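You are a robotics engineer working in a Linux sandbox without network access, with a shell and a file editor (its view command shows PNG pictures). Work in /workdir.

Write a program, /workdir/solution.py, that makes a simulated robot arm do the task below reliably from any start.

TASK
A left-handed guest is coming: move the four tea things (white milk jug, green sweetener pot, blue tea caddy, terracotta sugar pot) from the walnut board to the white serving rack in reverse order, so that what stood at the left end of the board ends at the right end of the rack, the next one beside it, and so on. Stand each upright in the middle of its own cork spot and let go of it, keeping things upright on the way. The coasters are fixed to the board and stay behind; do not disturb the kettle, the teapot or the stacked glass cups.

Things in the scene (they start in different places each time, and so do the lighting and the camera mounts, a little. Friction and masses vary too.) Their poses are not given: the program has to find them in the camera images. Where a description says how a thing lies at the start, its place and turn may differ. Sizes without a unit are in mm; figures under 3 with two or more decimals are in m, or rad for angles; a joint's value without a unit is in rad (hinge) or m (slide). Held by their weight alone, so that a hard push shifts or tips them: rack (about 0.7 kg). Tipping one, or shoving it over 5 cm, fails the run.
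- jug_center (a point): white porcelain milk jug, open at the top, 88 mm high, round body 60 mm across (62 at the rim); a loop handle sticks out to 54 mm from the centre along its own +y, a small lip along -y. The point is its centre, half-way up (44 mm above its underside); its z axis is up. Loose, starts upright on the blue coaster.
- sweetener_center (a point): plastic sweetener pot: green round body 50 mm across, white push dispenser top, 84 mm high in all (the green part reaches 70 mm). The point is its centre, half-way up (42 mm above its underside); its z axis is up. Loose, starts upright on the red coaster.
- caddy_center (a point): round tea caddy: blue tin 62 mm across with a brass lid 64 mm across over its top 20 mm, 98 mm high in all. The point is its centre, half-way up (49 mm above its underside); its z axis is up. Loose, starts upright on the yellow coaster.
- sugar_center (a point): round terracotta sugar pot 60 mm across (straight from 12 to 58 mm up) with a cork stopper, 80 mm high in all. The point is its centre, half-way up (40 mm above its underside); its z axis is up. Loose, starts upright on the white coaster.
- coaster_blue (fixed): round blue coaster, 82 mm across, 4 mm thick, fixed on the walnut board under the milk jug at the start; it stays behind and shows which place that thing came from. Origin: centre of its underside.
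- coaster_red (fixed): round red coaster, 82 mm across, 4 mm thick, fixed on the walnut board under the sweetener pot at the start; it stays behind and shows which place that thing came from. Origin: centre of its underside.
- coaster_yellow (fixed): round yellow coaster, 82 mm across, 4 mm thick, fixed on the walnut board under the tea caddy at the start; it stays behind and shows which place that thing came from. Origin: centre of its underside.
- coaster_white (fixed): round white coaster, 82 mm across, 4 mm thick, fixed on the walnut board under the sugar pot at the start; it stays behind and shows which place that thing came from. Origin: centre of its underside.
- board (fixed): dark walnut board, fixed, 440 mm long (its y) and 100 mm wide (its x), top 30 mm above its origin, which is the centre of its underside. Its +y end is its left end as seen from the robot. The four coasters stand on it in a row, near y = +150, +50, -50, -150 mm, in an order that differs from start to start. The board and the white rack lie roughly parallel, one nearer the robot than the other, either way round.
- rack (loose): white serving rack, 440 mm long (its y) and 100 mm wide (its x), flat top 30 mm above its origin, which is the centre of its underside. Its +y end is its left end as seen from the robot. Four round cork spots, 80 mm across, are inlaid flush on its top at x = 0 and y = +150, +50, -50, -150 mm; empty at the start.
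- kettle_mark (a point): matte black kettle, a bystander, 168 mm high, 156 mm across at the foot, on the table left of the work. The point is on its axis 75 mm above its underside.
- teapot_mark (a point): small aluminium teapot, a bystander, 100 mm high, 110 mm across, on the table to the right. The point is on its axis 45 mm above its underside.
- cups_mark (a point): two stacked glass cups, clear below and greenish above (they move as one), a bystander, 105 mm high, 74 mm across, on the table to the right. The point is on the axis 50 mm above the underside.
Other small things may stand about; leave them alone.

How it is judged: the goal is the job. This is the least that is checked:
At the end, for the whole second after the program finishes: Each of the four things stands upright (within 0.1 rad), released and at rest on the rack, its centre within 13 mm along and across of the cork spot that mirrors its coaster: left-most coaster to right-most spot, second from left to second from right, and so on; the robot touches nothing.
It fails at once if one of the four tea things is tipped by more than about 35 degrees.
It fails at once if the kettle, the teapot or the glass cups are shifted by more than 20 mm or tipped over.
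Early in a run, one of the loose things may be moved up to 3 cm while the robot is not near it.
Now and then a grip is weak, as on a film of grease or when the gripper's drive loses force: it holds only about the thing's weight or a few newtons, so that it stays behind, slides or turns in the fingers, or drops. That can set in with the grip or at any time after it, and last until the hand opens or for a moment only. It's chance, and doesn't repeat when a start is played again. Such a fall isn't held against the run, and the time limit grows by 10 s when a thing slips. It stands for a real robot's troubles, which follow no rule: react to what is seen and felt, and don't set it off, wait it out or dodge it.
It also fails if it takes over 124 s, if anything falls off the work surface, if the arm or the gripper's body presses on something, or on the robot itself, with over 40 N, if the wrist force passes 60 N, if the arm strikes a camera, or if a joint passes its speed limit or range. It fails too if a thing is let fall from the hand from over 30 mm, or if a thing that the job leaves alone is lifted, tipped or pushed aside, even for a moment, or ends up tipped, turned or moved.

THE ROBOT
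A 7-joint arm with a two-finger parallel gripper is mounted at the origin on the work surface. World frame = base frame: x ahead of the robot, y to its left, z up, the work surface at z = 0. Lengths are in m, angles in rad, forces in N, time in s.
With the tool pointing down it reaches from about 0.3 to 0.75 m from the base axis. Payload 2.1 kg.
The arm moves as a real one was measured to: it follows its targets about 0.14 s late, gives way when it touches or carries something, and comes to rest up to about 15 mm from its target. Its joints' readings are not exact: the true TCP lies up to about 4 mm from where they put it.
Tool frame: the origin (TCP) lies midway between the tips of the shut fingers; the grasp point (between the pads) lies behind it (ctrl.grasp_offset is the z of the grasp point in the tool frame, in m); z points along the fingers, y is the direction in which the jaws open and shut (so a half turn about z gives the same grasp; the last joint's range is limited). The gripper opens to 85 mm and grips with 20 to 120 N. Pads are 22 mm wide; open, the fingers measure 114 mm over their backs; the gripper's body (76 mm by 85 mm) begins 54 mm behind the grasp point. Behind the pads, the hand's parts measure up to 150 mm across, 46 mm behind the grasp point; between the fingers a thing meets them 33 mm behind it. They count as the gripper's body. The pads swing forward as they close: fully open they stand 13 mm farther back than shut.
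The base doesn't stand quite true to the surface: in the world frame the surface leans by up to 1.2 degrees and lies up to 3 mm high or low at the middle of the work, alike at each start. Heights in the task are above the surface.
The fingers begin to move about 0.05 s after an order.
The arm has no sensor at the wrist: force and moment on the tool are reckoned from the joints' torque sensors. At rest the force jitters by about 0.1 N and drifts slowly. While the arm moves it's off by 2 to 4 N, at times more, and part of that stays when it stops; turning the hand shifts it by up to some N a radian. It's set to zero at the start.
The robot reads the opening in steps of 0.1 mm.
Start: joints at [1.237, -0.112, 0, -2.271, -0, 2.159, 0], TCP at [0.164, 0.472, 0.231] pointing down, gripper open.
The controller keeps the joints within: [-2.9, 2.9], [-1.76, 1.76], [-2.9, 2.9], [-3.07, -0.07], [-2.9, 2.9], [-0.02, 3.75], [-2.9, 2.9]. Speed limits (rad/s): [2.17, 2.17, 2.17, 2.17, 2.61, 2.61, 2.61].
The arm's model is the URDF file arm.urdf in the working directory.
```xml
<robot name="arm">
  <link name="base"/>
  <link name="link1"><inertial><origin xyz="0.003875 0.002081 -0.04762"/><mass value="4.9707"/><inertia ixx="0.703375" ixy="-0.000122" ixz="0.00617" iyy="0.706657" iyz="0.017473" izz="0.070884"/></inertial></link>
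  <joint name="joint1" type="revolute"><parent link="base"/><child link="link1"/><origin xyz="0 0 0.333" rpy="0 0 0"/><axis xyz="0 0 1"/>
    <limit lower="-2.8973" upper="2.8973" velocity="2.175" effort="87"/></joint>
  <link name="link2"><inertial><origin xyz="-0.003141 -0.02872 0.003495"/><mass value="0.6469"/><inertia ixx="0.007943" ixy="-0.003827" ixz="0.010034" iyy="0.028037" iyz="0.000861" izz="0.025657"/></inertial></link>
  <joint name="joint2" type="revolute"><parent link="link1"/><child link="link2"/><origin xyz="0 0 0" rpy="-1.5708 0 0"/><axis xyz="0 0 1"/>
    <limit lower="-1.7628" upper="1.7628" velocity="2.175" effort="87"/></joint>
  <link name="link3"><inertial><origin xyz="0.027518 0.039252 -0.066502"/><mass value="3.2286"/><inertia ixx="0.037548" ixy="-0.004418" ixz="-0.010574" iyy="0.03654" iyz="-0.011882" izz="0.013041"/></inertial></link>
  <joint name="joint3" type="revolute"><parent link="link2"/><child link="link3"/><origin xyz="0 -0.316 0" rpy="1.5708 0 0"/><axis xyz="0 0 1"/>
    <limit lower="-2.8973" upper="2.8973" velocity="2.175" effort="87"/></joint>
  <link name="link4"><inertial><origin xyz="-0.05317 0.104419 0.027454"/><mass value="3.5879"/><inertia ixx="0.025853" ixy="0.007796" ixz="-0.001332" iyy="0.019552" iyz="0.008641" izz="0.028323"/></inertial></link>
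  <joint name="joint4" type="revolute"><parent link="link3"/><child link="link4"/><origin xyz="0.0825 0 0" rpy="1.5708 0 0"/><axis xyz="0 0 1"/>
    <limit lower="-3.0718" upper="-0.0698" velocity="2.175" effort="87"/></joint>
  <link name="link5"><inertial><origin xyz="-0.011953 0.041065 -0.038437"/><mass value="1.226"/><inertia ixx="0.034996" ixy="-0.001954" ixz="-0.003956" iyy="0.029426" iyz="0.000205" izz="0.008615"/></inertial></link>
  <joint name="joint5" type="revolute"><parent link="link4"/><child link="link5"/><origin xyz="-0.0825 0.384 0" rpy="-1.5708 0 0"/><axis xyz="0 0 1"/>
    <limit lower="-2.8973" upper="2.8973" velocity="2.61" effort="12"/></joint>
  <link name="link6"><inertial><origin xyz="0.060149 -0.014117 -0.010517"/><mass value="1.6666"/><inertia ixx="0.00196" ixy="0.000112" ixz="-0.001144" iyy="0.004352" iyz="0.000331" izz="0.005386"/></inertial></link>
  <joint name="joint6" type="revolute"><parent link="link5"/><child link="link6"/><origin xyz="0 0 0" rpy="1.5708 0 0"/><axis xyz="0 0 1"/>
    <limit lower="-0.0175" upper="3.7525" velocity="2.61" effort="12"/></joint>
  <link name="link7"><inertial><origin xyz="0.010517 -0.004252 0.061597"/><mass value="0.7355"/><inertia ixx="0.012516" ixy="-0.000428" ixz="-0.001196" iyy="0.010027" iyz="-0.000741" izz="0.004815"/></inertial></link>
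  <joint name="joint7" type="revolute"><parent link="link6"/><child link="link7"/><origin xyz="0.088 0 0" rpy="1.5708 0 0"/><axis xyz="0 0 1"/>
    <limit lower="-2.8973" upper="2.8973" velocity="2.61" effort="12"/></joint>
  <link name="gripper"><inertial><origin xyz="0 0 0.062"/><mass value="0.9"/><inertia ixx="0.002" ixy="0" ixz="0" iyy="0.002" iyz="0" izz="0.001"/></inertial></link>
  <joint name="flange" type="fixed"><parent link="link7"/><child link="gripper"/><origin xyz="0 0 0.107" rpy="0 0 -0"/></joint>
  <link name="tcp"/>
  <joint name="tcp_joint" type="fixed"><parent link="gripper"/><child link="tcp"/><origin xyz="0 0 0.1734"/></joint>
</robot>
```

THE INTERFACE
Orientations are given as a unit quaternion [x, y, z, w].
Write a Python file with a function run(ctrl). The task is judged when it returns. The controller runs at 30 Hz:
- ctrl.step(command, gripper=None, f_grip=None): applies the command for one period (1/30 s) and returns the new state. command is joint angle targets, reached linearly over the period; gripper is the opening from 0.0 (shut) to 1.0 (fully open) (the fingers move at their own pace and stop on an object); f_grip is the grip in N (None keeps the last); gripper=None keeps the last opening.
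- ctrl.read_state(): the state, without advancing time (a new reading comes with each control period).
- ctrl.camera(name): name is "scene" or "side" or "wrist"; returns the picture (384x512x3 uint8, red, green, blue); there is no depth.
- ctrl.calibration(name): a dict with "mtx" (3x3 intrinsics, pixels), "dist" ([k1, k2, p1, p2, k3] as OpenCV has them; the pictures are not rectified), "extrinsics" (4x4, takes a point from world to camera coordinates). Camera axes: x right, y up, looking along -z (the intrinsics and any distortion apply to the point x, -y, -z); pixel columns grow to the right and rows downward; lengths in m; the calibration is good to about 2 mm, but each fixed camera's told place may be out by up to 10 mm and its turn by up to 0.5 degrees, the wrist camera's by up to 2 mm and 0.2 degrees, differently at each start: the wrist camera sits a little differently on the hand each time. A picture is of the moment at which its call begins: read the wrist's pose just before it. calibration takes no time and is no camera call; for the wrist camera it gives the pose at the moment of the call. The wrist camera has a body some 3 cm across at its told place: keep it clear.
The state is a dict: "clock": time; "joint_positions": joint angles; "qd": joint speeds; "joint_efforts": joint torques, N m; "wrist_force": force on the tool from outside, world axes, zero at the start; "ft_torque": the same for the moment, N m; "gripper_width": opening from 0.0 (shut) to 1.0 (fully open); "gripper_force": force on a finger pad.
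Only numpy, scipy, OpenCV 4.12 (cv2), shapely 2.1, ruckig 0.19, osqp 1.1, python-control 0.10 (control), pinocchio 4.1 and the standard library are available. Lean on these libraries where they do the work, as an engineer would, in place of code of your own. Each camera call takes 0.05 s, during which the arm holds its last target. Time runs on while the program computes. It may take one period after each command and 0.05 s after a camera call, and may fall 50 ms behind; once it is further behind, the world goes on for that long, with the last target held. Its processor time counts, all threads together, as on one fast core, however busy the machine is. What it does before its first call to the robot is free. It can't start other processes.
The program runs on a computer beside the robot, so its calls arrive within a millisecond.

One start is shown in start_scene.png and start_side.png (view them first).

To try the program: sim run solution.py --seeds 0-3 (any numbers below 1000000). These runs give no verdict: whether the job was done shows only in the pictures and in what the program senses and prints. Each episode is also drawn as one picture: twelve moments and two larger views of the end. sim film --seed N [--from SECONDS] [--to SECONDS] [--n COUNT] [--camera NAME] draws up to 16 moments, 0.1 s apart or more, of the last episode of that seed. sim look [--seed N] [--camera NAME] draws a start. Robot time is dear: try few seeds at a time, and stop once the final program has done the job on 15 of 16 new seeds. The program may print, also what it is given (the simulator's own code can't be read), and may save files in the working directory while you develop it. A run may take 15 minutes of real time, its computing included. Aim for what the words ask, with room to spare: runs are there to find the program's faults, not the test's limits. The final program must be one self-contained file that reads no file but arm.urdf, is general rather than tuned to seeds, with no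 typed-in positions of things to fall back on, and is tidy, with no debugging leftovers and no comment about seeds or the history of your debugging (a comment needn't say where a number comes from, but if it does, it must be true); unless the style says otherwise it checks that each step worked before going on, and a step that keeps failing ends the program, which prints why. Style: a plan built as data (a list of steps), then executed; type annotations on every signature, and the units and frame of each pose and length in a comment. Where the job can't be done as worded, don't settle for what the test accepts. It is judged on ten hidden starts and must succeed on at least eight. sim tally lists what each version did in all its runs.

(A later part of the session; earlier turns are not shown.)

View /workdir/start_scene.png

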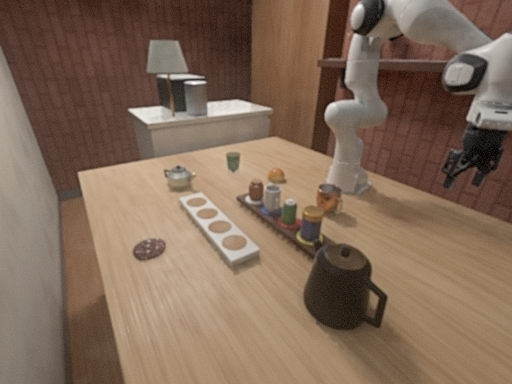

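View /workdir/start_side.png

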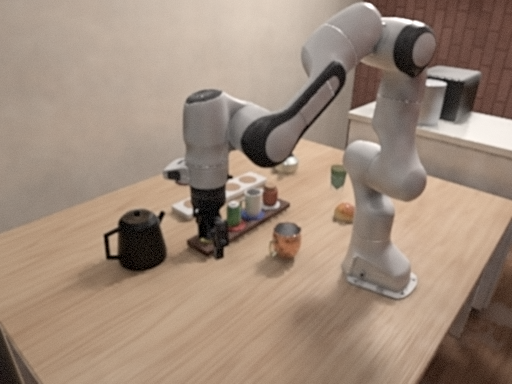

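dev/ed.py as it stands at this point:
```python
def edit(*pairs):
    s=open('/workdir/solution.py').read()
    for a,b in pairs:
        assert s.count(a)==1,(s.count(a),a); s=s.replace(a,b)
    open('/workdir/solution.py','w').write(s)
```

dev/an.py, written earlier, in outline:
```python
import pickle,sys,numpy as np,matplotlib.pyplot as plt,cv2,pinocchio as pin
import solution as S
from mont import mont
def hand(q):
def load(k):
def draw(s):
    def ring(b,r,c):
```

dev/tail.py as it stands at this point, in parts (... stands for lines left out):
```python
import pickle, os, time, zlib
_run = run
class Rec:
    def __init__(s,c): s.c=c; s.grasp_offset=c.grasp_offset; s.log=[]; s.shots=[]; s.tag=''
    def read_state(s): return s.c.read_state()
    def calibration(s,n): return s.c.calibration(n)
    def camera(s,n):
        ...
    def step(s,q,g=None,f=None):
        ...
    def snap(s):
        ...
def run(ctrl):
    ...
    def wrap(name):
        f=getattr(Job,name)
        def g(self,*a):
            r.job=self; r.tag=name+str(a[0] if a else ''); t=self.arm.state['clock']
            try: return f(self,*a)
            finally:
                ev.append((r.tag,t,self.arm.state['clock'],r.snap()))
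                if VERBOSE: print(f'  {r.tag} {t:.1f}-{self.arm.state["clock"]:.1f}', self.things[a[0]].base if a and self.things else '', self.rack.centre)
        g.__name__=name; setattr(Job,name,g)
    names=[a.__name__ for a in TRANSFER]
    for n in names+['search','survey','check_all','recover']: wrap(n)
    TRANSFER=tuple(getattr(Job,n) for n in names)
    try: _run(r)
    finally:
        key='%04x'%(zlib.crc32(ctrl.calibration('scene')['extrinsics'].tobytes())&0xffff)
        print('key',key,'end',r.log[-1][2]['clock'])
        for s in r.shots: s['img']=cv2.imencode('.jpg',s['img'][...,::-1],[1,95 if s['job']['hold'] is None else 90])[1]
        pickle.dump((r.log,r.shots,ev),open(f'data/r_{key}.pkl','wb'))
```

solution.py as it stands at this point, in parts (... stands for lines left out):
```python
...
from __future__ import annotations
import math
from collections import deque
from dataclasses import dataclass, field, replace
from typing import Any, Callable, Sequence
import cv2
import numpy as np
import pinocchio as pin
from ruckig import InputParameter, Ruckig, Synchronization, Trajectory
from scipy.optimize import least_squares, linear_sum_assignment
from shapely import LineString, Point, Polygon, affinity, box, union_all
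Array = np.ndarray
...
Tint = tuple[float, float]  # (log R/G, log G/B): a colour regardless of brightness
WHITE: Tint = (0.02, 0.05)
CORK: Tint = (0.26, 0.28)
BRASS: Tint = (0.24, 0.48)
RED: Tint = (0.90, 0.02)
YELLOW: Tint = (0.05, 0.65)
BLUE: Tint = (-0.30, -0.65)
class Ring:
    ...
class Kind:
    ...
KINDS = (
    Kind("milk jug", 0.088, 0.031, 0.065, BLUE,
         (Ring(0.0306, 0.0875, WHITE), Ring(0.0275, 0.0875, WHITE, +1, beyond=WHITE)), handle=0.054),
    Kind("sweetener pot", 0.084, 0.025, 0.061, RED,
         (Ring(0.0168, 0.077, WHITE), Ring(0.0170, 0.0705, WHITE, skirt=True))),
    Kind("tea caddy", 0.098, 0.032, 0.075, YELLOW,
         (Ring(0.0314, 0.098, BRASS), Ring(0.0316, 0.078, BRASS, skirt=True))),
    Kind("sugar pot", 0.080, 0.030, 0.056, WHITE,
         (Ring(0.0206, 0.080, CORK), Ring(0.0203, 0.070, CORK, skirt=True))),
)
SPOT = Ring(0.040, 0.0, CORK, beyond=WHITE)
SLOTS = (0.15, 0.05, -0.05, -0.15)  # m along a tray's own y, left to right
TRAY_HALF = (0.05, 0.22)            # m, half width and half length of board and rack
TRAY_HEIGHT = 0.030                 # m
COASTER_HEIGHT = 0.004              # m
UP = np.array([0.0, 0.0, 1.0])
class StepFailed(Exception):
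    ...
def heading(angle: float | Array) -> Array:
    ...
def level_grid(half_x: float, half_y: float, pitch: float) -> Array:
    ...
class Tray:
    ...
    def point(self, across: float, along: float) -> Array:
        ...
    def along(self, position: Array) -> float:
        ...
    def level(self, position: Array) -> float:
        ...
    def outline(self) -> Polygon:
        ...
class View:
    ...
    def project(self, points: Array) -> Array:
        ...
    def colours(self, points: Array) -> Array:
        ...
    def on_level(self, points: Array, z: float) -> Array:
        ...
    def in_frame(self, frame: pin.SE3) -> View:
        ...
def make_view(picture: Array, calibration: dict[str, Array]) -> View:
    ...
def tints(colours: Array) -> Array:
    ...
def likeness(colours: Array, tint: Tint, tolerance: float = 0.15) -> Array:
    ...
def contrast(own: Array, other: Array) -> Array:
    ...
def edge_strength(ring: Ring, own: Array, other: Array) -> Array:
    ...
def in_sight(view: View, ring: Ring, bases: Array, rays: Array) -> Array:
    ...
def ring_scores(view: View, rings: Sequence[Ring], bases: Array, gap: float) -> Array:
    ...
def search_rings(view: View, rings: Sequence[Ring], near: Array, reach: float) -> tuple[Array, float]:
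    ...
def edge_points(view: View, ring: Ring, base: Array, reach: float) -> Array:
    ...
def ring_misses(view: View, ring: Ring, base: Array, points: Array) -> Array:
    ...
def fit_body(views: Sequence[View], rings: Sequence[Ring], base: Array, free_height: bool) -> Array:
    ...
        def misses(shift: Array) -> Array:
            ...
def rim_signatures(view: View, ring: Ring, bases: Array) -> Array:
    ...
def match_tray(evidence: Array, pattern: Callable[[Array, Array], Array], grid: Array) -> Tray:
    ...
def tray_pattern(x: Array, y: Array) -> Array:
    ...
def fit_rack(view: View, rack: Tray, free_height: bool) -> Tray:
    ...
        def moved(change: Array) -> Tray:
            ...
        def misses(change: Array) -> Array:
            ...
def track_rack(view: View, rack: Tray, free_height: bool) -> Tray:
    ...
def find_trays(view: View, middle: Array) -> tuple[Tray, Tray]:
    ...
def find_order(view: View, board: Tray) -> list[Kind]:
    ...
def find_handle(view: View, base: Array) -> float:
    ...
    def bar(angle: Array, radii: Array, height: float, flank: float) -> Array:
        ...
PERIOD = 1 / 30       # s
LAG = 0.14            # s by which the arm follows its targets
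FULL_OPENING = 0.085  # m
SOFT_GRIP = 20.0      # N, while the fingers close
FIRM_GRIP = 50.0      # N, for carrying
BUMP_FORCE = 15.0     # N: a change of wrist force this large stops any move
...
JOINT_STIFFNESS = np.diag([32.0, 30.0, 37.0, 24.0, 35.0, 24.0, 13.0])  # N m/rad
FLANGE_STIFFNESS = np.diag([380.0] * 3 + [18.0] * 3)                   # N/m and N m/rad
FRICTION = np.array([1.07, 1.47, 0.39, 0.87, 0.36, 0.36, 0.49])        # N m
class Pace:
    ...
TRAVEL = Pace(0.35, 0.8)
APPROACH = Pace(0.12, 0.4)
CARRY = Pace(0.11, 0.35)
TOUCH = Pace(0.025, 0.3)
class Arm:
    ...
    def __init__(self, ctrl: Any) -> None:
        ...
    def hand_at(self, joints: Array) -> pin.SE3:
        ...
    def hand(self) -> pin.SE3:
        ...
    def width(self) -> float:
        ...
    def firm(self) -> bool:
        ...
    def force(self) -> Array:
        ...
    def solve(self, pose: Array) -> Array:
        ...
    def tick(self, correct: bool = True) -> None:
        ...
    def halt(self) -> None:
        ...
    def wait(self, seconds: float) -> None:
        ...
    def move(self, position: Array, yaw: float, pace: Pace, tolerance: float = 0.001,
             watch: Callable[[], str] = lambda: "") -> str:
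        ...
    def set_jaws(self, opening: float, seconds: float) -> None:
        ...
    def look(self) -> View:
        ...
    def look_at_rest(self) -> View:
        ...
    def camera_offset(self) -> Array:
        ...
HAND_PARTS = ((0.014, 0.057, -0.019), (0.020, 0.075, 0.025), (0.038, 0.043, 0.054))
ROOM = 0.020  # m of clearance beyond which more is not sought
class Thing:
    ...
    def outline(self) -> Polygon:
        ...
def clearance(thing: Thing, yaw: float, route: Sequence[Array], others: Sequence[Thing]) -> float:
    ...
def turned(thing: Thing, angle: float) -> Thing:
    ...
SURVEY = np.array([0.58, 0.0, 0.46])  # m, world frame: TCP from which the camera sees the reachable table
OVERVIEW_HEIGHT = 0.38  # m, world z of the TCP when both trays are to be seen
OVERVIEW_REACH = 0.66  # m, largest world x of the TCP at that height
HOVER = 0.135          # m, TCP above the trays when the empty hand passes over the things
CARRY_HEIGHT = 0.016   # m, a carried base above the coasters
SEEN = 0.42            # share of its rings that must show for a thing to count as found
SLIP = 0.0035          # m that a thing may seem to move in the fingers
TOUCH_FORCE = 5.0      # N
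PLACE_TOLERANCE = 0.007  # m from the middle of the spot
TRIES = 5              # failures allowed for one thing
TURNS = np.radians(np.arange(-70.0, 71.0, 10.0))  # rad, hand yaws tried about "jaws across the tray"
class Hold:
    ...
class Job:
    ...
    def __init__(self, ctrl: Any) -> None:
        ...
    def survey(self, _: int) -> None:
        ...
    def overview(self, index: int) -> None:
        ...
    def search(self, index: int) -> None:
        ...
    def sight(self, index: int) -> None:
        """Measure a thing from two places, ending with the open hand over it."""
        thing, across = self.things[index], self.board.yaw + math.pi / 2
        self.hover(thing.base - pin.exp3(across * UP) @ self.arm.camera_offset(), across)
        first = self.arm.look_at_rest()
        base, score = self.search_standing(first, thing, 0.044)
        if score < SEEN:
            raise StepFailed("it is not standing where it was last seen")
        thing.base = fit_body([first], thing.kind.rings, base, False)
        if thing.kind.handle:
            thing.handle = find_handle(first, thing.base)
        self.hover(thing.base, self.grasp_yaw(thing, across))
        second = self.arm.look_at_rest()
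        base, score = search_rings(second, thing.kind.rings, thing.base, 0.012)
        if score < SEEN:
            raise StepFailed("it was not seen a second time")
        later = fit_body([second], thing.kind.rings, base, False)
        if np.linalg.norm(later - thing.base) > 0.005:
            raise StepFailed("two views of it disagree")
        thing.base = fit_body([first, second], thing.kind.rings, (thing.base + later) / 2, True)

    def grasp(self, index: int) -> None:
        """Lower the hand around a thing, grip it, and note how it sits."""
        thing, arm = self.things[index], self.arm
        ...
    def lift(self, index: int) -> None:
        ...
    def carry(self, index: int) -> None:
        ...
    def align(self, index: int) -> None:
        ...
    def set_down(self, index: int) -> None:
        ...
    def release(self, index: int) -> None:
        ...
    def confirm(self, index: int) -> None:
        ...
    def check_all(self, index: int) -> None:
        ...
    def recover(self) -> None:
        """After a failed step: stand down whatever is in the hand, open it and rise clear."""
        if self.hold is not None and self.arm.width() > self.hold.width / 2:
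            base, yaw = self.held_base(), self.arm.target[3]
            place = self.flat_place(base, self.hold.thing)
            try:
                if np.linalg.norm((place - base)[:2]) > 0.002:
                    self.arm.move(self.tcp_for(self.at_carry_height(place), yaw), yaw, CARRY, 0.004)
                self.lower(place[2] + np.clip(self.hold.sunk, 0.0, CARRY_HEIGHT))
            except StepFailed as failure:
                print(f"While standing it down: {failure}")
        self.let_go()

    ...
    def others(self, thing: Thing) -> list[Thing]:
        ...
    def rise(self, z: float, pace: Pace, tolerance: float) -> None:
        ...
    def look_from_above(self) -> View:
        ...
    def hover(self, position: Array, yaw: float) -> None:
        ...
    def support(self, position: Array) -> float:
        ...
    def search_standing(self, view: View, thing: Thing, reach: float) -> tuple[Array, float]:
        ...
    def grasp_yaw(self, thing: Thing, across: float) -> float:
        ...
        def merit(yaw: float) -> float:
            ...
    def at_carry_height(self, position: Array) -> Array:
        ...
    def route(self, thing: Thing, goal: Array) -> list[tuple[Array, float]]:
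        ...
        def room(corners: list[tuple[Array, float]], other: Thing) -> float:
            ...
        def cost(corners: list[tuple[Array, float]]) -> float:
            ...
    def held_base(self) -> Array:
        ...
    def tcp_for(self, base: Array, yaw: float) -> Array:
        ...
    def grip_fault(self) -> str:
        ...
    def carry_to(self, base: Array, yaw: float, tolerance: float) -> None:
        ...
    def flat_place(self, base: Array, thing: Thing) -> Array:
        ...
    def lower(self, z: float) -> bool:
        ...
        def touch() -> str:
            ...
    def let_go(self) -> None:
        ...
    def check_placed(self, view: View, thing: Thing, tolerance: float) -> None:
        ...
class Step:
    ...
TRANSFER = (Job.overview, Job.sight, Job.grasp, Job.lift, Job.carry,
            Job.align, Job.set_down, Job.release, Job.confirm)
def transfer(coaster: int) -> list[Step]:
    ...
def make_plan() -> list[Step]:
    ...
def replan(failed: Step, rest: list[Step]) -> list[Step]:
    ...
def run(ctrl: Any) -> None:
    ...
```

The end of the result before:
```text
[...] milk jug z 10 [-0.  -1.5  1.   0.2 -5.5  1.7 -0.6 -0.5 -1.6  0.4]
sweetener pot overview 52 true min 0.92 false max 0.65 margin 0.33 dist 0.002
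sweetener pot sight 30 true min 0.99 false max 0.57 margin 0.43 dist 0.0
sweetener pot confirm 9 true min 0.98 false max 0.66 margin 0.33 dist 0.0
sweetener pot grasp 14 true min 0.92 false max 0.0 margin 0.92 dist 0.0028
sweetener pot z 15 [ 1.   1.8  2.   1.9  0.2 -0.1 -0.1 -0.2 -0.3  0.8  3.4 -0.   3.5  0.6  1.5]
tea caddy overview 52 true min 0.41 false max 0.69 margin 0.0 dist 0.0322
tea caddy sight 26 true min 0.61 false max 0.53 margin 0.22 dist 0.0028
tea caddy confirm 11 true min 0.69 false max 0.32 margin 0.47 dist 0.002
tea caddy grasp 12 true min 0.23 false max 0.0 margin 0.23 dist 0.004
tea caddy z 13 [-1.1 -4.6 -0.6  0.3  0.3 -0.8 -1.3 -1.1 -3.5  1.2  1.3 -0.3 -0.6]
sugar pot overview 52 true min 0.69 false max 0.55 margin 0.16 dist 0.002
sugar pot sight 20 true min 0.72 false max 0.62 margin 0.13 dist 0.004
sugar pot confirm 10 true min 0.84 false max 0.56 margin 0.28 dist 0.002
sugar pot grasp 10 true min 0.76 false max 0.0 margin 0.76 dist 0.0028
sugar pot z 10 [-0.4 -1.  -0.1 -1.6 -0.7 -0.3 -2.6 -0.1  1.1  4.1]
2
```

```bash
cd /workdir/dev; python3 - <<'E'
from ed import edit
edit(('''        thing.base = fit_body([first, second], thing.kind.rings, (thing.base + later) / 2, True)
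''','''        base = fit_body([first, second], thing.kind.rings, (thing.base + later) / 2, True)
        if abs(base[2] - self.support(base)) < TRAY_HEIGHT / 3:  # two measures of the same height
            base[2] = (base[2] + self.support(base)) / 2
        thing.base = fit_body([first, second], thing.kind.rings, base, False)
'''))
E
cat > inj.py <<'E'

_step=Rec.step; _rs=Rec.read_state
def _spoof(s,st):
    if getattr(s,'loose',None): st=dict(st,gripper_width=s.loose[0],gripper_force=s.loose[1])
    return st
def step(s,q,g=None,f=None):
    s.done=getattr(s,'done',{}); st=s.c.read_state()
    if s.tag in INJ and s.tag not in s.done:
        j=s.job; b=j.held_base(); out=min(t.outline().distance(Point(b[:2])) for t in (j.board,j.rack)); s.t0=getattr(s,'t0',{}); t0=s.t0.setdefault(s.tag,st['clock']); c=INJ[s.tag]
        if (c>0 and st['clock']-t0>c) or (c<0 and (out>-c or st['clock']-t0>3.3)):
            s.done[s.tag]=1; s.loose=(st['gripper_width'],st['gripper_force']); print('INJECT',s.tag,round(st['clock'],2),b,round(out,3))
    if getattr(s,'loose',None):
        if g>0: s.loose=None
        else: g=s.loose[0]+.03
    return _spoof(s,_step(s,q,g,f))
Rec.step=step; Rec.read_state=lambda s:_spoof(s,_rs(s))
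E
cd ..; (cat solution.py dev/tail.py dev/inj.py; echo "VERBOSE=0; INJ={'carry3':3.0,'carry2':-0.002,'carry0':1.2}") > dev/rec_inj.py; sim run dev/rec_inj.py --seeds 7-8;  sim run dev/rec_inj.py --seeds 1
```

```text
seed 7: ran (110.17 s, 1.75 s of it while the program computed)
  peaks (forces smoothed over 0.04 s; joint_speed as a share of its limit): {'wrist_N': 6.08, 'joint_speed': 0.55}
  printed:
    INJECT carry3 14.29 [ 0.6626 -0.0856  0.0495] 0.0
    14.4 s, tea caddy: carry failed: it moved 22 mm in the fingers
    21.1 s, tea caddy: grasp failed: the grip is only 6 N
    tea caddy: 1.8 mm from the middle of its spot
    INJECT carry2 44.29 [ 0.5414 -0.0655  0.0483] 0.004
    44.5 s, milk jug: carry failed: it moved 33 mm in the fingers
    milk jug: 2.1 mm from the middle of its spot
    69.5 s, sugar pot: align failed: the grip fell to 23 N
    sugar pot: 1.6 mm from the middle of its spot
    INJECT carry0 91.39 [0.4973 0.0189 0.0492] 0.0
    91.5 s, sweetener pot: carry failed: it moved 19 mm in the fingers
    sweetener pot: 0.6 mm from the middle of its spot
    sweetener pot: 0.5 mm from the middle of its spot
    sugar pot: 0.3 mm from the middle of its spot
    milk jug: 2.2 mm from the middle of its spot
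    tea caddy: 1.0 mm from the middle of its spot
    All four things stand on the rack in reverse order.
    key 4556 end 108.0417
seed 8: ran (94.83 s, 1.65 s of it while the program computed)
  peaks (forces smoothed over 0.04 s; joint_speed as a share of its limit): {'wrist_N': 8.27, 'joint_speed': 0.61}
  printed:
    INJECT carry3 14.0 [0.4939 0.1167 0.0463] 0.0
    14.2 s, sugar pot: carry failed: it moved 21 mm in the fingers
    sugar pot: 1.5 mm from the middle of its spot
    INJECT carry2 35.58 [0.5796 0.0779 0.046 ] 0.002
    35.7 s, tea caddy: carry failed: it moved 18 mm in the fingers
    tea caddy: 2.2 mm from the middle of its spot
    sweetener pot: 0.9 mm from the middle of its spot
    INJECT carry0 74.11 [0.6203 0.1901 0.0481] 0.0
    74.3 s, milk jug: carry failed: it moved 14 mm in the fingers
    milk jug: 4.2 mm from the middle of its spot
    milk jug: 1.2 mm from the middle of its spot
    sweetener pot: 0.9 mm from the middle of its spot
    tea caddy: 1.8 mm from the middle of its spot
    sugar pot: 2.4 mm from the middle of its spot
    All four things stand on the rack in reverse order.
    key e3e4 end 92.7417
seed 7 drawn, picture: /workdir/pics/film_18_7.png
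seed 8 drawn, picture: /workdir/pics/film_18_8.png
2 run
seed 1: ran (60.52 s, 1.6 s of it while the program computed)
  peaks (forces smoothed over 0.04 s; joint_speed as a share of its limit): {'wrist_N': 5.86, 'joint_speed': 0.53}
  printed:
    INJECT carry3 14.52 [ 0.7231 -0.1113  0.0515] 0.0
    14.7 s, tea caddy: carry failed: it no longer sits in the fingers as it did
    22.2 s, tea caddy: grasp failed: the grip is only 12 N
    tea caddy: 2.2 mm from the middle of its spot
    INJECT carry2 44.16 [ 0.5904 -0.1006  0.0481] 0.006
    44.3 s, sugar pot: carry failed: it moved 28 mm in the fingers
    48.4 s, sugar pot: sight failed: it is not standing where it was last seen
    50.9 s, sugar pot: search failed: it is not to be seen standing anywhere near
    53.8 s, sugar pot: sight failed: it is not standing where it was last seen
    58.6 s, sugar pot: sight failed: it is not standing where it was last seen
    Stopping: sugar pot failed 5 times
    key 5b13 end 59.05
seed 1 drawn, picture: /workdir/pics/film_19_1.png
1 run
```

```bash
cd /workdir; python3 dev/an.py span 5b13 43.9 60; cp pics/b.png pics/c.png; python3 dev/an.py span 4556 44.1 52; sim film --seed 1 --from 43.9 --to 47 --n 12 --camera wrist
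```

View /workdir/pics/c.png

View /workdir/pics/b.png

```text
picture: /workdir/pics/part_0_1.png
```

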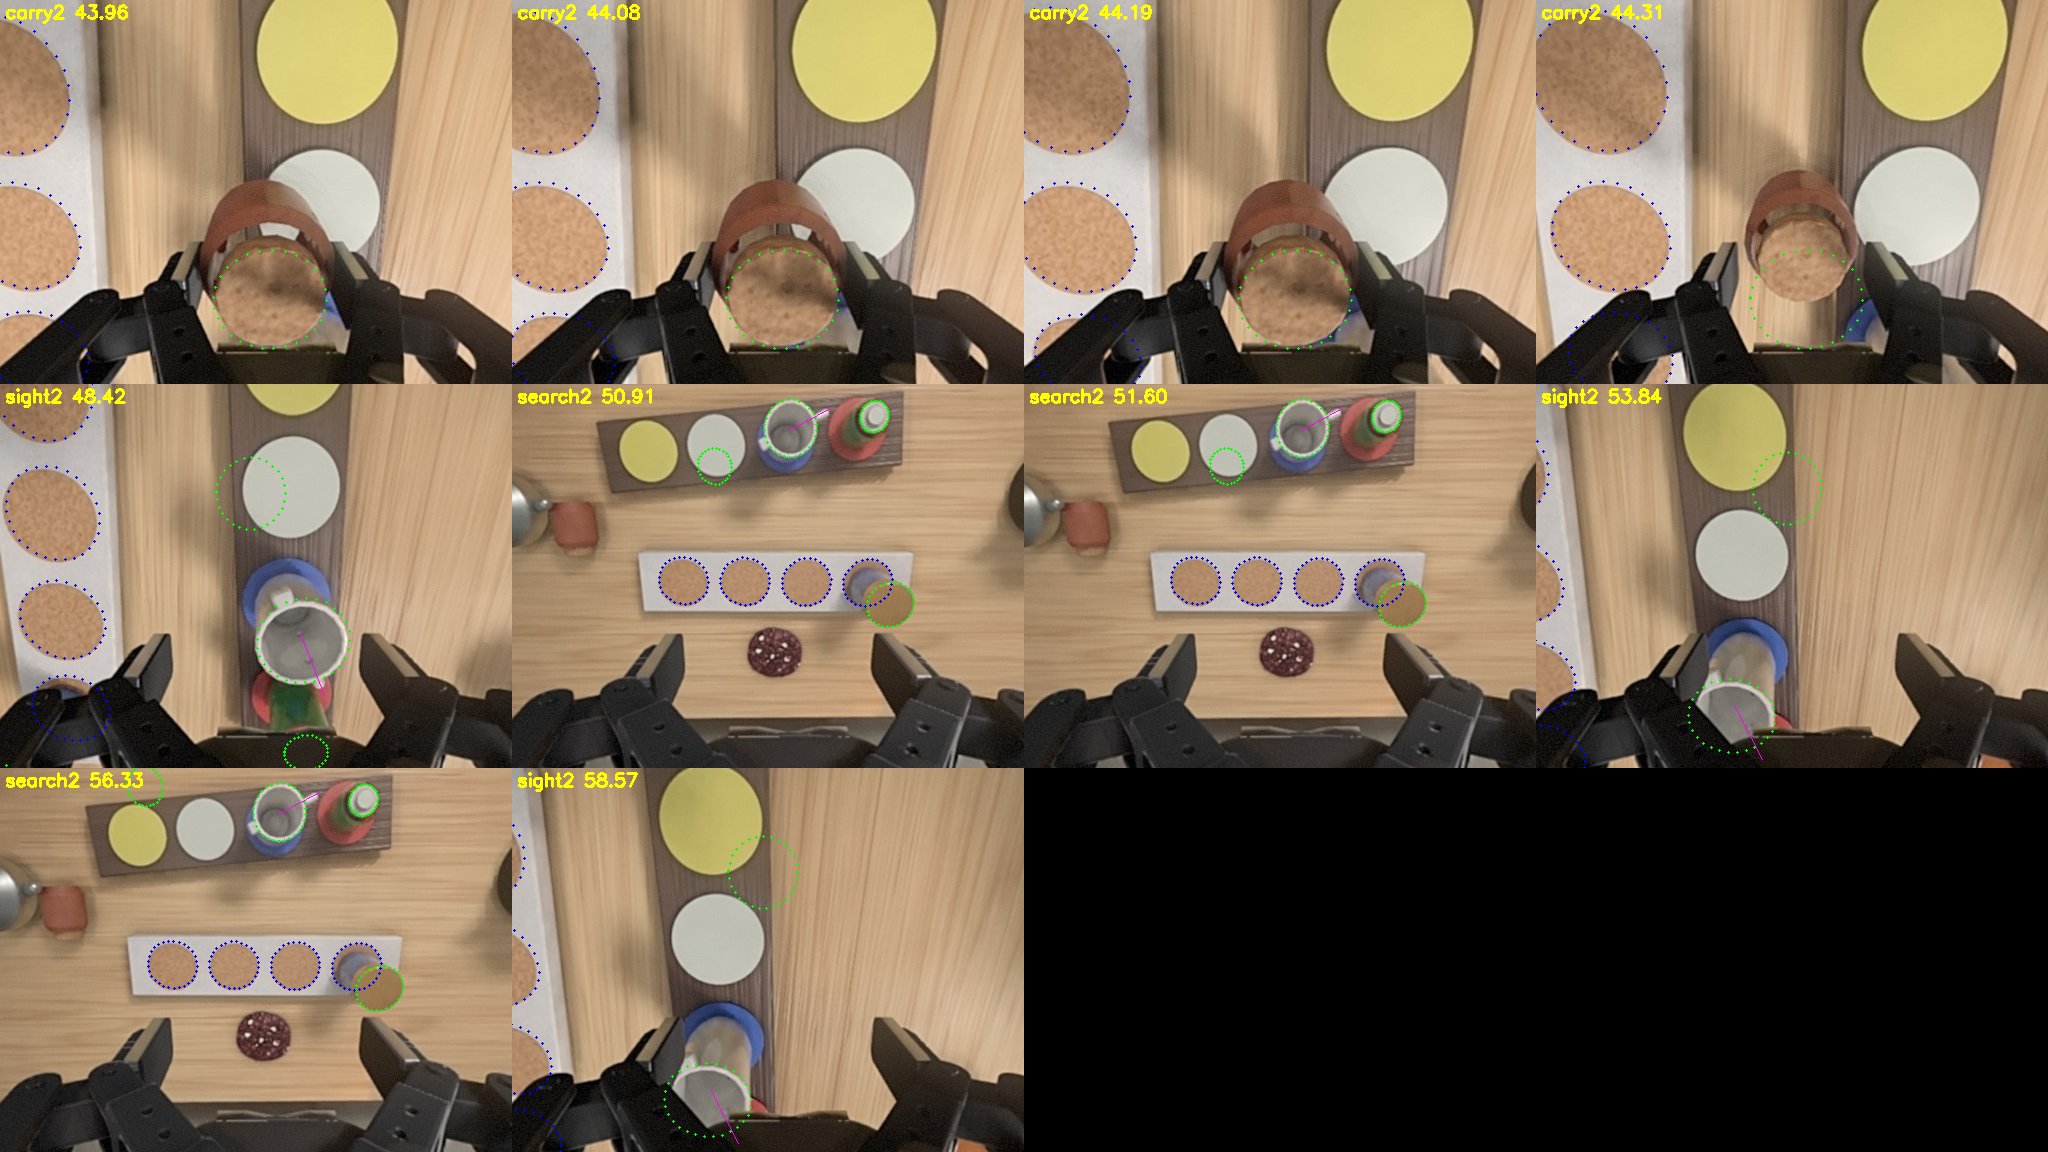

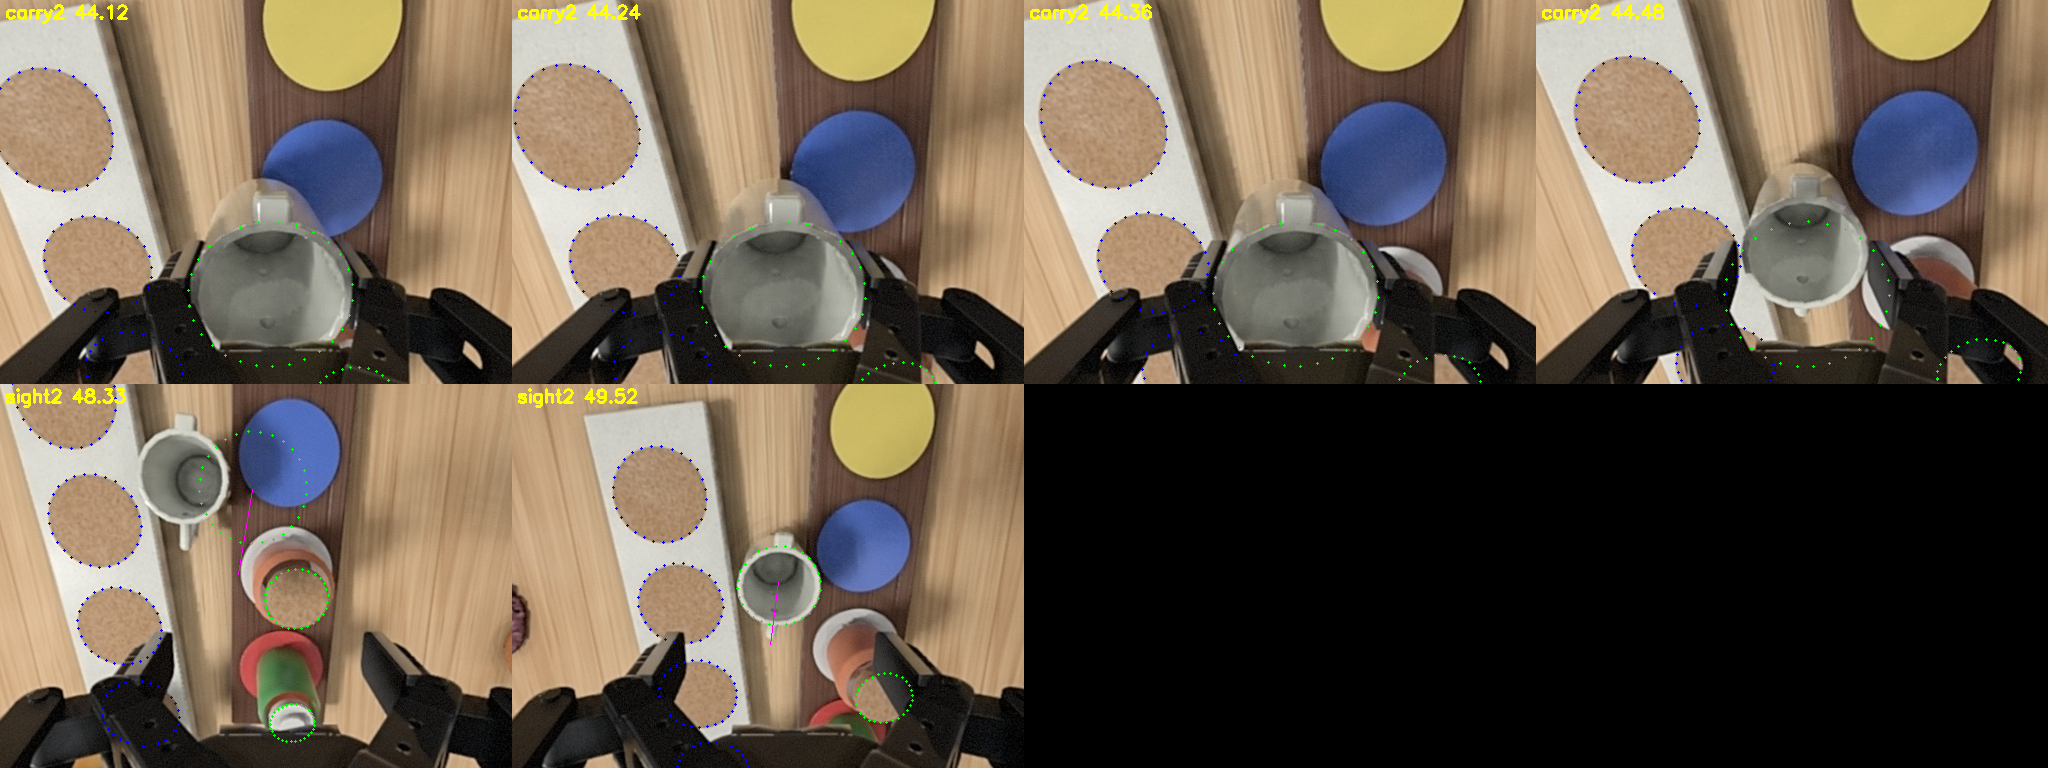

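```bash
cd /workdir/dev; python3 - <<'E'
from ed import edit
edit(('''        if self.hold is not None and self.arm.width() > self.hold.width / 2:
''','''        hold = self.hold
        if hold is not None and self.arm.width() > hold.width / 2 and hold.sunk < CARRY_HEIGHT + 2 * COASTER_HEIGHT:
'''),("self.flat_place(base, self.hold.thing)","self.flat_place(base, hold.thing)"),("np.clip(self.hold.sunk, 0.0","np.clip(hold.sunk, 0.0"))
E
cat > t5.py <<'E'
from an import *
from solution import *
import glob
K={k.name:k for k in KINDS}
for key in sys.argv[1:] or [g[-8:-4] for g in glob.glob('data/r_*')]:
    log,sh,ev=pickle.load(open(f'data/r_{key}.pkl','rb')); B=Tray(**ev[-1][3]['board']); R=ev[-1][3]['rack']; o=[]
    for tag,t0,t1,j in ev:
        if tag[:5]=='carry' and j['hold']:
            T=[Thing(K[n],0,b,h) for n,b,h in j['things']]; me=T[int(tag[-1])]; L=[l for l in log if t0<l[2]['clock']<t1]; y0=L[0][4][3]; c=9;zs=[]
            for l in L[::3]:
                b=hand(l[2]['joint_positions']).act(j['hold'][1]); zs.append(b[2]-Tray(**j['rack']).level(b)); c=min(c,clearance(turned(me,l[4][3]-y0),l[4][3],[b],[t for t in T if t is not me]))
            o.append(f'{c*1e3:.0f}(z{min(zs)*1e3:.0f}-{max(zs)*1e3:.0f})')
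    off=[np.linalg.norm((e[3]['things'][int(e[0][-1])][1]-B.point(0,SLOTS[int(e[0][-1])]))[:2]) for i,e in enumerate(ev) if e[0][:5]=='sight' and ev[i-1][0][:4]=='over']
    print(key,'B',B.centre[:2],round(B.yaw,2),'R',R['centre'][:2],round(R['yaw'],2),'rackmove',[round(np.linalg.norm((e[3]['rack']['centre']-R['centre'])[:2])*1e3) for e in ev[:2]],'off',np.round(np.array(off)*1e3),'clear',*o,'h',[round(np.degrees(t[2]-B.yaw)) for t in ev[1][3]['things'] if t[2] is not None])
E
cd ..; python3 dev/t5.py; sed -n '/^# -* the job/,$p' solution.py; awk 'length>120' solution.py | wc -l
```

```text
5b13 B [ 0.5316 -0.0599] 0.07 R [ 0.7346 -0.0221] -0.01 rackmove [25, 0] off [8. 6.] clear 27(z16-23) 107(z17-23) 28(z17-23) h [112]
6230 B [0.494 0.004] 0.02 R [0.6775 0.0047] -0.06 rackmove [23, 23] off [10.  7.  9.  9.] clear 40(z17-23) 45(z19-23) 40(z18-23) 22(z18-23) h []
07f5 B [0.4914 0.0768] 0.03 R [0.698  0.0047] 0.09 rackmove [0, 0] off [ 4.  8.  8. 10.] clear 38(z18-23) 42(z18-23) 30(z17-22) 18(z18-24) h [70]
4556 B [ 0.4889 -0.0347] -0.03 R [0.6519 0.0146] 0.07 rackmove [16, 16] off [7. 4. 3. 4.] clear 25(z17-22) 80(z18-23) 7(z18-23) 24(z18-24) 24(z18-23) 33(z18-23) 66(z18-23) 38(z19-23) h [88]
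e3e4 B [0.6287 0.135 ] 0.05 R [0.4926 0.016 ] -0.02 rackmove [0, 0] off [3. 2. 3. 4.] clear 26(z16-23) 34(z17-23) 43(z15-21) 32(z16-23) 33(z18-22) 37(z18-23) 19(z16-24) h [103]
10aa B [ 0.4248 -0.093 ] -0.02 R [0.5679 0.0093] -0.08 rackmove [28, 28] off [20. 24. 19. 23.] clear 20(z18-23) 34(z18-23) 30(z18-23) 40(z18-22) h [67]
619e B [ 0.6721 -0.1057] -0.07 R [ 0.4914 -0.1148] 0.07 rackmove [21, 21] off [0. 2. 4. 6.] clear 25(z15-21) 20(z15-22) 35(z18-22) 43(z17-23) h [100]
de1e B [ 0.666 -0.116] -0.07 R [ 0.5502 -0.0535] -0.09 rackmove [18, 0] off [11.  5.  6.  5.] clear 15(z12-26) 12(z14-24) 18(z17-21) 25(z12-25) h []
9c1a B [ 0.55  -0.047] 0.0 R [ 0.4438 -0.0002] -0.03 rackmove [24, 24] off [4. 2. 8. 3.] clear 37(z15-22) 25(z16-22) 25(z16-22) 22(z21-120) h [86]
8710 B [0.61 0.08] -0.07 R [0.4451 0.0693] -0.06 rackmove [20, 20] off [3. 3. 4. 2.] clear 17(z16-22) 39(z16-22) 34(z16-21) 31(z17-22) h []
# ---------------------------------------------------------------- the job

SURVEY = np.array([0.58, 0.0, 0.46])  # m, world frame: TCP from which the camera sees the reachable table
OVERVIEW_HEIGHT = 0.38  # m, world z of the TCP when both trays are to be seen
OVERVIEW_REACH = 0.66  # m, largest world x of the TCP at that height
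HOVER = 0.135          # m, TCP above the trays when the empty hand passes over the things
CARRY_HEIGHT = 0.016   # m, a carried base above the coasters
SEEN = 0.42            # share of its rings that must show for a thing to count as found
SLIP = 0.0035          # m that a thing may seem to move in the fingers
TOUCH_FORCE = 5.0      # N
PLACE_TOLERANCE = 0.007  # m from the middle of the spot
TRIES = 5              # failures allowed for one thing
TURNS = np.radians(np.arange(-70.0, 71.0, 10.0))  # rad, hand yaws tried about "jaws across the tray"


@dataclass
class Hold:
    """How a thing sits in the hand."""
    thing: Thing
    offset: Array        # m, hand frame: its base when it was gripped
    yaw: float           # rad about world z: the hand's when it was gripped
    width: float         # m, the opening then
    rim: Array           # signature of its top edge then
    sunk: float = 0.0    # m it has since slid down
    watched: float = 0.0  # s, clock at the last look at it


class Job:
    """The steps of the job, and what is known of the scene."""

    def __init__(self, ctrl: Any) -> None:
        self.arm = Arm(ctrl)
        self.grasp_offset = -float(ctrl.grasp_offset)  # m, grasp point above the TCP
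        self.board = self.rack = Tray(np.zeros(3), 0.0)  # replaced by the survey
        self.things: list[Thing] = []  # by coaster, left to right
        self.hold: Hold | None = None

    # ---- steps

    def survey(self, _: int) -> None:
        """Find the board and the rack, then from right above them the order of the things."""
        self.rise(OVERVIEW_HEIGHT - 0.05, TRAVEL, 0.05)
        self.arm.move(SURVEY, 0.0, TRAVEL, 0.005)
        self.board, self.rack = find_trays(self.arm.look_at_rest(), SURVEY)
        view = self.look_from_above()
        self.board, self.rack = find_trays(view, (self.board.centre + self.rack.centre) / 2)
        self.things = [Thing(kind, -slot, self.board.point(0, slot) + COASTER_HEIGHT * UP)
                       for kind, slot in zip(find_order(view, self.board), SLOTS)]

    def overview(self, index: int) -> None:
        """From above, bring the places of the rack and of all four things up to date."""
        view = self.look_from_above()
        self.rack = track_rack(view, self.rack, True)
        for thing in self.things:
            base, score = search_rings(view, thing.kind.rings, thing.base, 0.040)
            if score >= SEEN:
                thing.base = fit_body([view], thing.kind.rings, base, False)
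                if thing.kind.handle and thing.handle is None:
                    thing.handle = find_handle(view, thing.base)

    def search(self, index: int) -> None:
        """From above, look farther afield for a thing that is not where it was."""
        thing = self.things[index]
        base, score = self.search_standing(self.look_from_above(), thing, 0.080)
        if score < SEEN:
            raise StepFailed("it is not to be seen standing anywhere near")
        thing.base = base

    def sight(self, index: int) -> None:
        """Measure a thing from two places, ending with the open hand over it."""
        thing, across = self.things[index], self.board.yaw + math.pi / 2
        self.hover(thing.base - pin.exp3(across * UP) @ self.arm.camera_offset(), across)
        first = self.arm.look_at_rest()
        base, score = self.search_standing(first, thing, 0.044)
        if score < SEEN:
            raise StepFailed("it is not standing where it was last seen")
        thing.base = fit_body([first], thing.kind.rings, base, False)
        if thing.kind.handle:
            thing.handle = find_handle(first, thing.base)
        self.hover(thing.base, self.grasp_yaw(thing, across))
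        second = self.arm.look_at_rest()
        base, score = search_rings(second, thing.kind.rings, thing.base, 0.012)
        if score < SEEN:
            raise StepFailed("it was not seen a second time")
        later = fit_body([second], thing.kind.rings, base, False)
        if np.linalg.norm(later - thing.base) > 0.005:
            raise StepFailed("two views of it disagree")
        base = fit_body([first, second], thing.kind.rings, (thing.base + later) / 2, True)
        if abs(base[2] - self.support(base)) < TRAY_HEIGHT / 3:  # two measures of the same height
            base[2] = (base[2] + self.support(base)) / 2
        thing.base = fit_body([first, second], thing.kind.rings, base, False)

    def grasp(self, index: int) -> None:
        """Lower the hand around a thing, grip it, and note how it sits."""
        thing, arm = self.things[index], self.arm
        yaw = arm.target[3]
        arm.move(thing.base + (thing.kind.grip_height - self.grasp_offset) * UP, yaw, APPROACH)
        arm.set_jaws(2 * thing.kind.radius - 0.008, 0.7)
        arm.opening, arm.grip = 0.0, FIRM_GRIP
        arm.wait(0.3)
        if abs(arm.width() - 2 * thing.kind.radius) > 0.005:
            raise StepFailed(f"the jaws closed to {arm.width() * 1000:.0f} mm")
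        if not arm.firm():
            raise StepFailed(f"the grip is only {arm.state['gripper_force']:.0f} N")
        view = arm.look().in_frame(arm.hand())
        offset = arm.hand().actInv(thing.base)
        shifts = offset + level_grid(0.0, 0.005, 0.001)[0]  # closing the jaws moves it along y only
        scores = ring_scores(view, thing.kind.rings, shifts, 0.0017)
        if scores.max() < SEEN / 3:
            raise StepFailed("it is not to be seen between the fingers")
        offset[1] = fit_body([view], thing.kind.rings, shifts[np.argmax(scores)], False)[1]
        rim = rim_signatures(view, thing.kind.rings[0], offset[None])[0]
        self.hold = Hold(thing, offset, yaw, arm.width(), rim)

    def lift(self, index: int) -> None:
        """Raise the thing just clear of the coasters."""
        self.carry_to(self.at_carry_height(self.things[index].base), self.arm.target[3], 0.003)

    def carry(self, index: int) -> None:
        """Take the thing to above its spot."""
        thing = self.things[index]
        goal = self.at_carry_height(self.rack.point(0, thing.spot))
        for corner, yaw in self.route(thing, goal):
            self.carry_to(corner, yaw, 0.005)

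    def align(self, index: int) -> None:
        """Centre the thing over its spot, as both now appear in one picture."""
        thing = self.things[index]
        for _ in range(3):
            self.rack = track_rack(self.arm.look_at_rest(), self.rack, False)
            goal = self.at_carry_height(self.rack.point(0, thing.spot))
            shift = np.linalg.norm((goal - self.held_base())[:2])
            self.carry_to(goal, self.arm.target[3], 0.0015)
            if shift < 0.008:
                return
        raise StepFailed("the spot does not stay put in the picture")

    def set_down(self, index: int) -> None:
        """Lower the thing until the rack is felt."""
        if not self.lower(self.rack.level(self.held_base())):
            raise StepFailed("the rack was not felt under it")

    def release(self, index: int) -> None:
        """Let go and rise clear."""
        self.let_go()

    def confirm(self, index: int) -> None:
        """See that the thing stands in the middle of its spot."""
        thing = self.things[index]
        spot = self.rack.point(0, thing.spot)
        if np.linalg.norm((self.arm.target[:3] - spot)[:2]) > 0.02:
            self.hover(spot, self.rack.yaw + math.pi / 2)
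        view = self.arm.look_at_rest()
        self.rack = track_rack(view, self.rack, False)
        self.check_placed(view, thing, PLACE_TOLERANCE)

    def check_all(self, index: int) -> None:
        """See from above that a thing placed earlier is still on its spot."""
        self.check_placed(self.arm.look_at_rest(), self.things[index], PLACE_TOLERANCE + 0.003)

    def recover(self) -> None:
        """After a failed step: stand down whatever is in the hand, open it and rise clear."""
        hold = self.hold
        if hold is not None and self.arm.width() > hold.width / 2 and hold.sunk < CARRY_HEIGHT + 2 * COASTER_HEIGHT:
            base, yaw = self.held_base(), self.arm.target[3]
            place = self.flat_place(base, hold.thing)
            try:
                if np.linalg.norm((place - base)[:2]) > 0.002:
                    self.arm.move(self.tcp_for(self.at_carry_height(place), yaw), yaw, CARRY, 0.004)
                self.lower(place[2] + np.clip(hold.sunk, 0.0, CARRY_HEIGHT))
            except StepFailed as failure:
                print(f"While standing it down: {failure}")
        self.let_go()

    # ---- their parts

    def others(self, thing: Thing) -> list[Thing]:
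        """The three other things."""
        return [other for other in self.things if other is not thing]

    def rise(self, z: float, pace: Pace, tolerance: float) -> None:
        """Move the TCP straight up to world height z (m), unless it is higher."""
        x, y, now, yaw = self.arm.target
        if now < z:
            self.arm.move(np.array([x, y, z]), yaw, pace, tolerance)

    def look_from_above(self) -> View:
        """Move to where both trays are in the picture, and take it."""
        x, y, _ = (self.board.centre + self.rack.centre) / 2 - self.arm.camera_offset()
        self.arm.move(np.array([min(x - 0.03, OVERVIEW_REACH), y, OVERVIEW_HEIGHT]), 0.0, TRAVEL, 0.005)
        return self.arm.look_at_rest()

    def hover(self, position: Array, yaw: float) -> None:
        """Move the TCP to hover height over a world position (m), with a hand yaw in rad."""
        self.arm.move(np.r_[position[:2], self.rack.level(position) + HOVER], yaw, TRAVEL, 0.003)

    def support(self, position: Array) -> float:
        """World z (m) of what a thing would stand on at a world position (m)."""
        point = Point(position[:2])
        if self.board.outline().contains(point):
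            return self.board.level(position) + COASTER_HEIGHT
        return self.rack.level(position) - (0.0 if self.rack.outline().contains(point) else TRAY_HEIGHT)

    def search_standing(self, view: View, thing: Thing, reach: float) -> tuple[Array, float]:
        """Best base (m, world frame) and score within `reach` (m), on a tray or on the table."""
        top = self.rack.level(thing.base)
        found = [search_rings(view, thing.kind.rings, np.r_[thing.base[:2], z], reach)
                 for z in (top + COASTER_HEIGHT / 2, top - TRAY_HEIGHT)]
        return max(found, key=lambda f: f[1] * (1.0 if abs(self.support(f[0]) - f[0][2]) < 0.015 else 0.6))

    def grasp_yaw(self, thing: Thing, across: float) -> float:
        """The hand yaw (rad) near `across` that best avoids the neighbours and the jug's handle."""
        def merit(yaw: float) -> float:
            askew = 0.0 if thing.handle is None else abs(math.asin(math.sin(yaw - thing.handle)))
            room = min(clearance(thing, yaw, [thing.base], self.others(thing)), ROOM)
            return room - 0.004 * abs(yaw - across) - 0.008 * askew - max(askew - 0.5, 0.0)

        return max(across + TURNS, key=merit)

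    def at_carry_height(self, position: Array) -> Array:
        """A world position (m) moved to the height at which a base is carried."""
        return np.r_[position[:2], self.rack.level(position) + COASTER_HEIGHT + CARRY_HEIGHT]

    def route(self, thing: Thing, goal: Array) -> list[tuple[Array, float]]:
        """Corners (base in m, world frame; hand yaw in rad) of a clear way to `goal`.

        The way stays low and, as far as it can, over the trays, where a dropped thing lands
        upright; only if no such way is clear does it pass over the other things.
        """
        start, others, yaw = self.at_carry_height(self.held_base()), self.others(thing), self.arm.target[3]
        across = self.rack.yaw + math.pi / 2
        end_yaw = max(across + TURNS, key=lambda y: (
            min(clearance(turned(thing, y - yaw), y, [goal - CARRY_HEIGHT * UP], others), ROOM)
            - 0.003 * abs(y - across) - 0.003 * abs(y - yaw)))
        trays = self.board.outline().union(self.rack.outline()).buffer(-0.025)
        vias = [tray.point(x, tray.along(end) + y) for tray, end in ((self.rack, start), (self.board, goal))
                for x in (-0.015, 0.0, 0.015) for y in (-0.03, 0.0, 0.03)]
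        routes = [[(goal, end_yaw)]] + [[(self.at_carry_height(via), via_yaw), (goal, end_yaw)]
                                        for via in vias for via_yaw in {yaw, end_yaw}]

        def room(corners: list[tuple[Array, float]], other: Thing) -> float:
            return min(clearance(turned(thing, y - yaw), y, [a, b], [other])
                       for (a, a_yaw), (b, b_yaw) in zip(corners, corners[1:]) for y in {a_yaw, b_yaw})

        def cost(corners: list[tuple[Array, float]]) -> float:
            line = LineString([start[:2]] + [corner[:2] for corner, _ in corners])
            return line.difference(trays).length + 0.2 * line.length + 0.01 * len(corners)

        needed = [min(ROOM, *(room([end, end], other) - 0.003 for end in ((start, yaw), (goal, end_yaw))))
                  for other in others]
        for corners in sorted(routes, key=cost):
            if all(room([(start, yaw)] + corners, other) >= gap for other, gap in zip(others, needed)):
                return corners
        over = max(kind.height for kind in KINDS) * UP
        return [(start + over, yaw), (goal + over, end_yaw), (goal, end_yaw)]

    def held_base(self) -> Array:
        """Where the held thing's base is (m, world frame) if it has not slid."""
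        return self.arm.hand().act(self.hold.offset)

    def tcp_for(self, base: Array, yaw: float) -> Array:
        """The TCP that puts the held thing's base at `base` (both m, world frame) at a hand yaw (rad)."""
        return base - pin.exp3(yaw * UP) @ self.hold.offset

    def grip_fault(self) -> str:
        """What is wrong with the grip, if anything; looks at the thing about eight times a second."""
        hold, arm = self.hold, self.arm
        if abs(arm.width() - hold.width) > 0.003:
            return "it dropped from the grip"
        if not arm.firm():
            return f"the grip fell to {arm.state['gripper_force']:.0f} N"
        if arm.state["clock"] < hold.watched + 0.11:
            return ""
        view = arm.look().in_frame(arm.hand())
        hold.watched = arm.state["clock"]
        drops = np.arange(-0.015, 0.040, 0.001)
        matches = rim_signatures(view, hold.thing.kind.rings[0], hold.offset - drops[:, None] * UP) @ hold.rim
        if matches.max() < 0.3:
            return "it no longer sits in the fingers as it did"
        hold.sunk = float(drops[np.argmax(matches)])
        return f"it moved {hold.sunk * 1000:.0f} mm in the fingers" if abs(hold.sunk) > SLIP else ""

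    def carry_to(self, base: Array, yaw: float, tolerance: float) -> None:
        """Move the held thing's base to `base` (m, world frame) and the hand to `yaw` (rad), watching it."""
        fault = self.arm.move(self.tcp_for(base, yaw), yaw, CARRY, tolerance, self.grip_fault)
        if fault:
            raise StepFailed(fault)

    def flat_place(self, base: Array, thing: Thing) -> Array:
        """The nearest point to `base` (both m, world frame) where a thing can stand firmly."""
        if min(tray.outline().distance(Point(base[:2])) for tray in (self.board, self.rack)) > thing.kind.radius + 0.005:
            return np.r_[base[:2], self.support(base)]
        places = []
        for tray in (self.board, self.rack):
            across = float((base - tray.centre) @ heading(tray.yaw))
            places.append(tray.point(np.clip(across, -0.03, 0.03), np.clip(tray.along(base), -0.19, 0.19)))
        place = min(places, key=lambda p: np.linalg.norm((p - base)[:2]))
        return np.r_[place[:2], self.support(place)]

    def lower(self, z: float) -> bool:
        """Lower the held thing onto a surface at world height z (m); returns whether it was felt."""
        arm = self.arm
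        x, y, _, yaw = arm.target
        forces = [arm.force()[2]]

        def touch() -> str:
            forces.append(arm.force()[2])
            return "touch" if np.mean(forces[-2:]) - np.median(forces) > TOUCH_FORCE else ""

        return bool(arm.move(np.array([x, y, z - 0.007 - self.hold.offset[2]]), yaw, TOUCH, 0.002, touch))

    def let_go(self) -> None:
        """Open the hand, note where the thing was left, and rise to hover height."""
        if self.hold is not None:
            thing, base = self.hold.thing, self.held_base()
            thing.base = np.r_[base[:2], self.support(base)]
            thing.handle = turned(thing, self.arm.target[3] - self.hold.yaw).handle
            self.hold = None
        self.arm.set_jaws(FULL_OPENING, 0.35)
        if self.arm.width() < FULL_OPENING - 0.004:
            raise StepFailed("the jaws did not open")
        if self.things:
            self.rise(self.rack.level(self.arm.target[:3]) + HOVER, APPROACH, 0.004)

    def check_placed(self, view: View, thing: Thing, tolerance: float) -> None:
        """Fail unless the view shows the thing standing within `tolerance` (m) of its spot."""
        spot = self.rack.point(0, thing.spot)
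        base, score = search_rings(view, thing.kind.rings, spot, 0.030)
        if score < SEEN:
            raise StepFailed("it is not to be seen standing on its spot")
        thing.base = fit_body([view], thing.kind.rings, base, False)
        miss = np.linalg.norm(thing.base - spot)
        if miss > tolerance:
            raise StepFailed(f"it stands {miss * 1000:.0f} mm from the middle of its spot")
        print(f"{thing.kind.name}: {miss * 1000:.1f} mm from the middle of its spot")


# ---------------------------------------------------------------- the plan

@dataclass(frozen=True)
class Step:
    """One entry of the plan."""
    action: Callable[[Job, int], None]
    coaster: int = 0  # whose thing it concerns, counted from the left


TRANSFER = (Job.overview, Job.sight, Job.grasp, Job.lift, Job.carry,
            Job.align, Job.set_down, Job.release, Job.confirm)


def transfer(coaster: int) -> list[Step]:
    """The steps that move one thing to its spot."""
    return [Step(action, coaster) for action in TRANSFER]


def make_plan() -> list[Step]:
    """The whole job. Going from the right keeps a low way along the trays open for each thing."""
    plan = [Step(Job.survey)]
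    for coaster in reversed(range(len(SLOTS))):
        plan += transfer(coaster)
    return plan + [Step(Job.overview)] + [Step(Job.check_all, coaster) for coaster in range(len(SLOTS))]


def replan(failed: Step, rest: list[Step]) -> list[Step]:
    """The steps to go on with after `failed`, given those that were still to come."""
    if failed.action in (Job.survey, Job.overview, Job.search):
        return [failed] + rest
    if failed.action is Job.check_all:
        return [Step(Job.confirm, failed.coaster), Step(Job.overview)] + rest
    if failed.action is Job.sight:
        return [Step(Job.search, failed.coaster), failed] + rest
    resume = Job.confirm if failed.action is Job.set_down else Job.sight
    later = rest[len(TRANSFER) - 1 - TRANSFER.index(failed.action):]
    return transfer(failed.coaster)[TRANSFER.index(resume):] + later


def run(ctrl: Any) -> None:
    """Execute the plan, taking up a thing afresh whenever one of its steps fails."""
    job, plan = Job(ctrl), make_plan()
    failures = [0] * len(SLOTS)
    while plan:
        step = plan.pop(0)
        try:
            step.action(job, step.coaster)
        except StepFailed as failure:
            subject = job.things[step.coaster].kind.name if job.things else "scene"
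            print(f"{job.arm.state['clock']:.1f} s, {subject}: {step.action.__name__} failed: {failure}")
            failures[step.coaster] += 1
            try:
                job.recover()
            except StepFailed as trouble:
                print(f"Stopping: could not get clear afterwards: {trouble}")
                return
            if failures[step.coaster] >= TRIES:
                print(f"Stopping: {subject} failed {TRIES} times")
                return
            plan = replan(step, plan)
    print("All four things stand on the rack in reverse order.")
1
```

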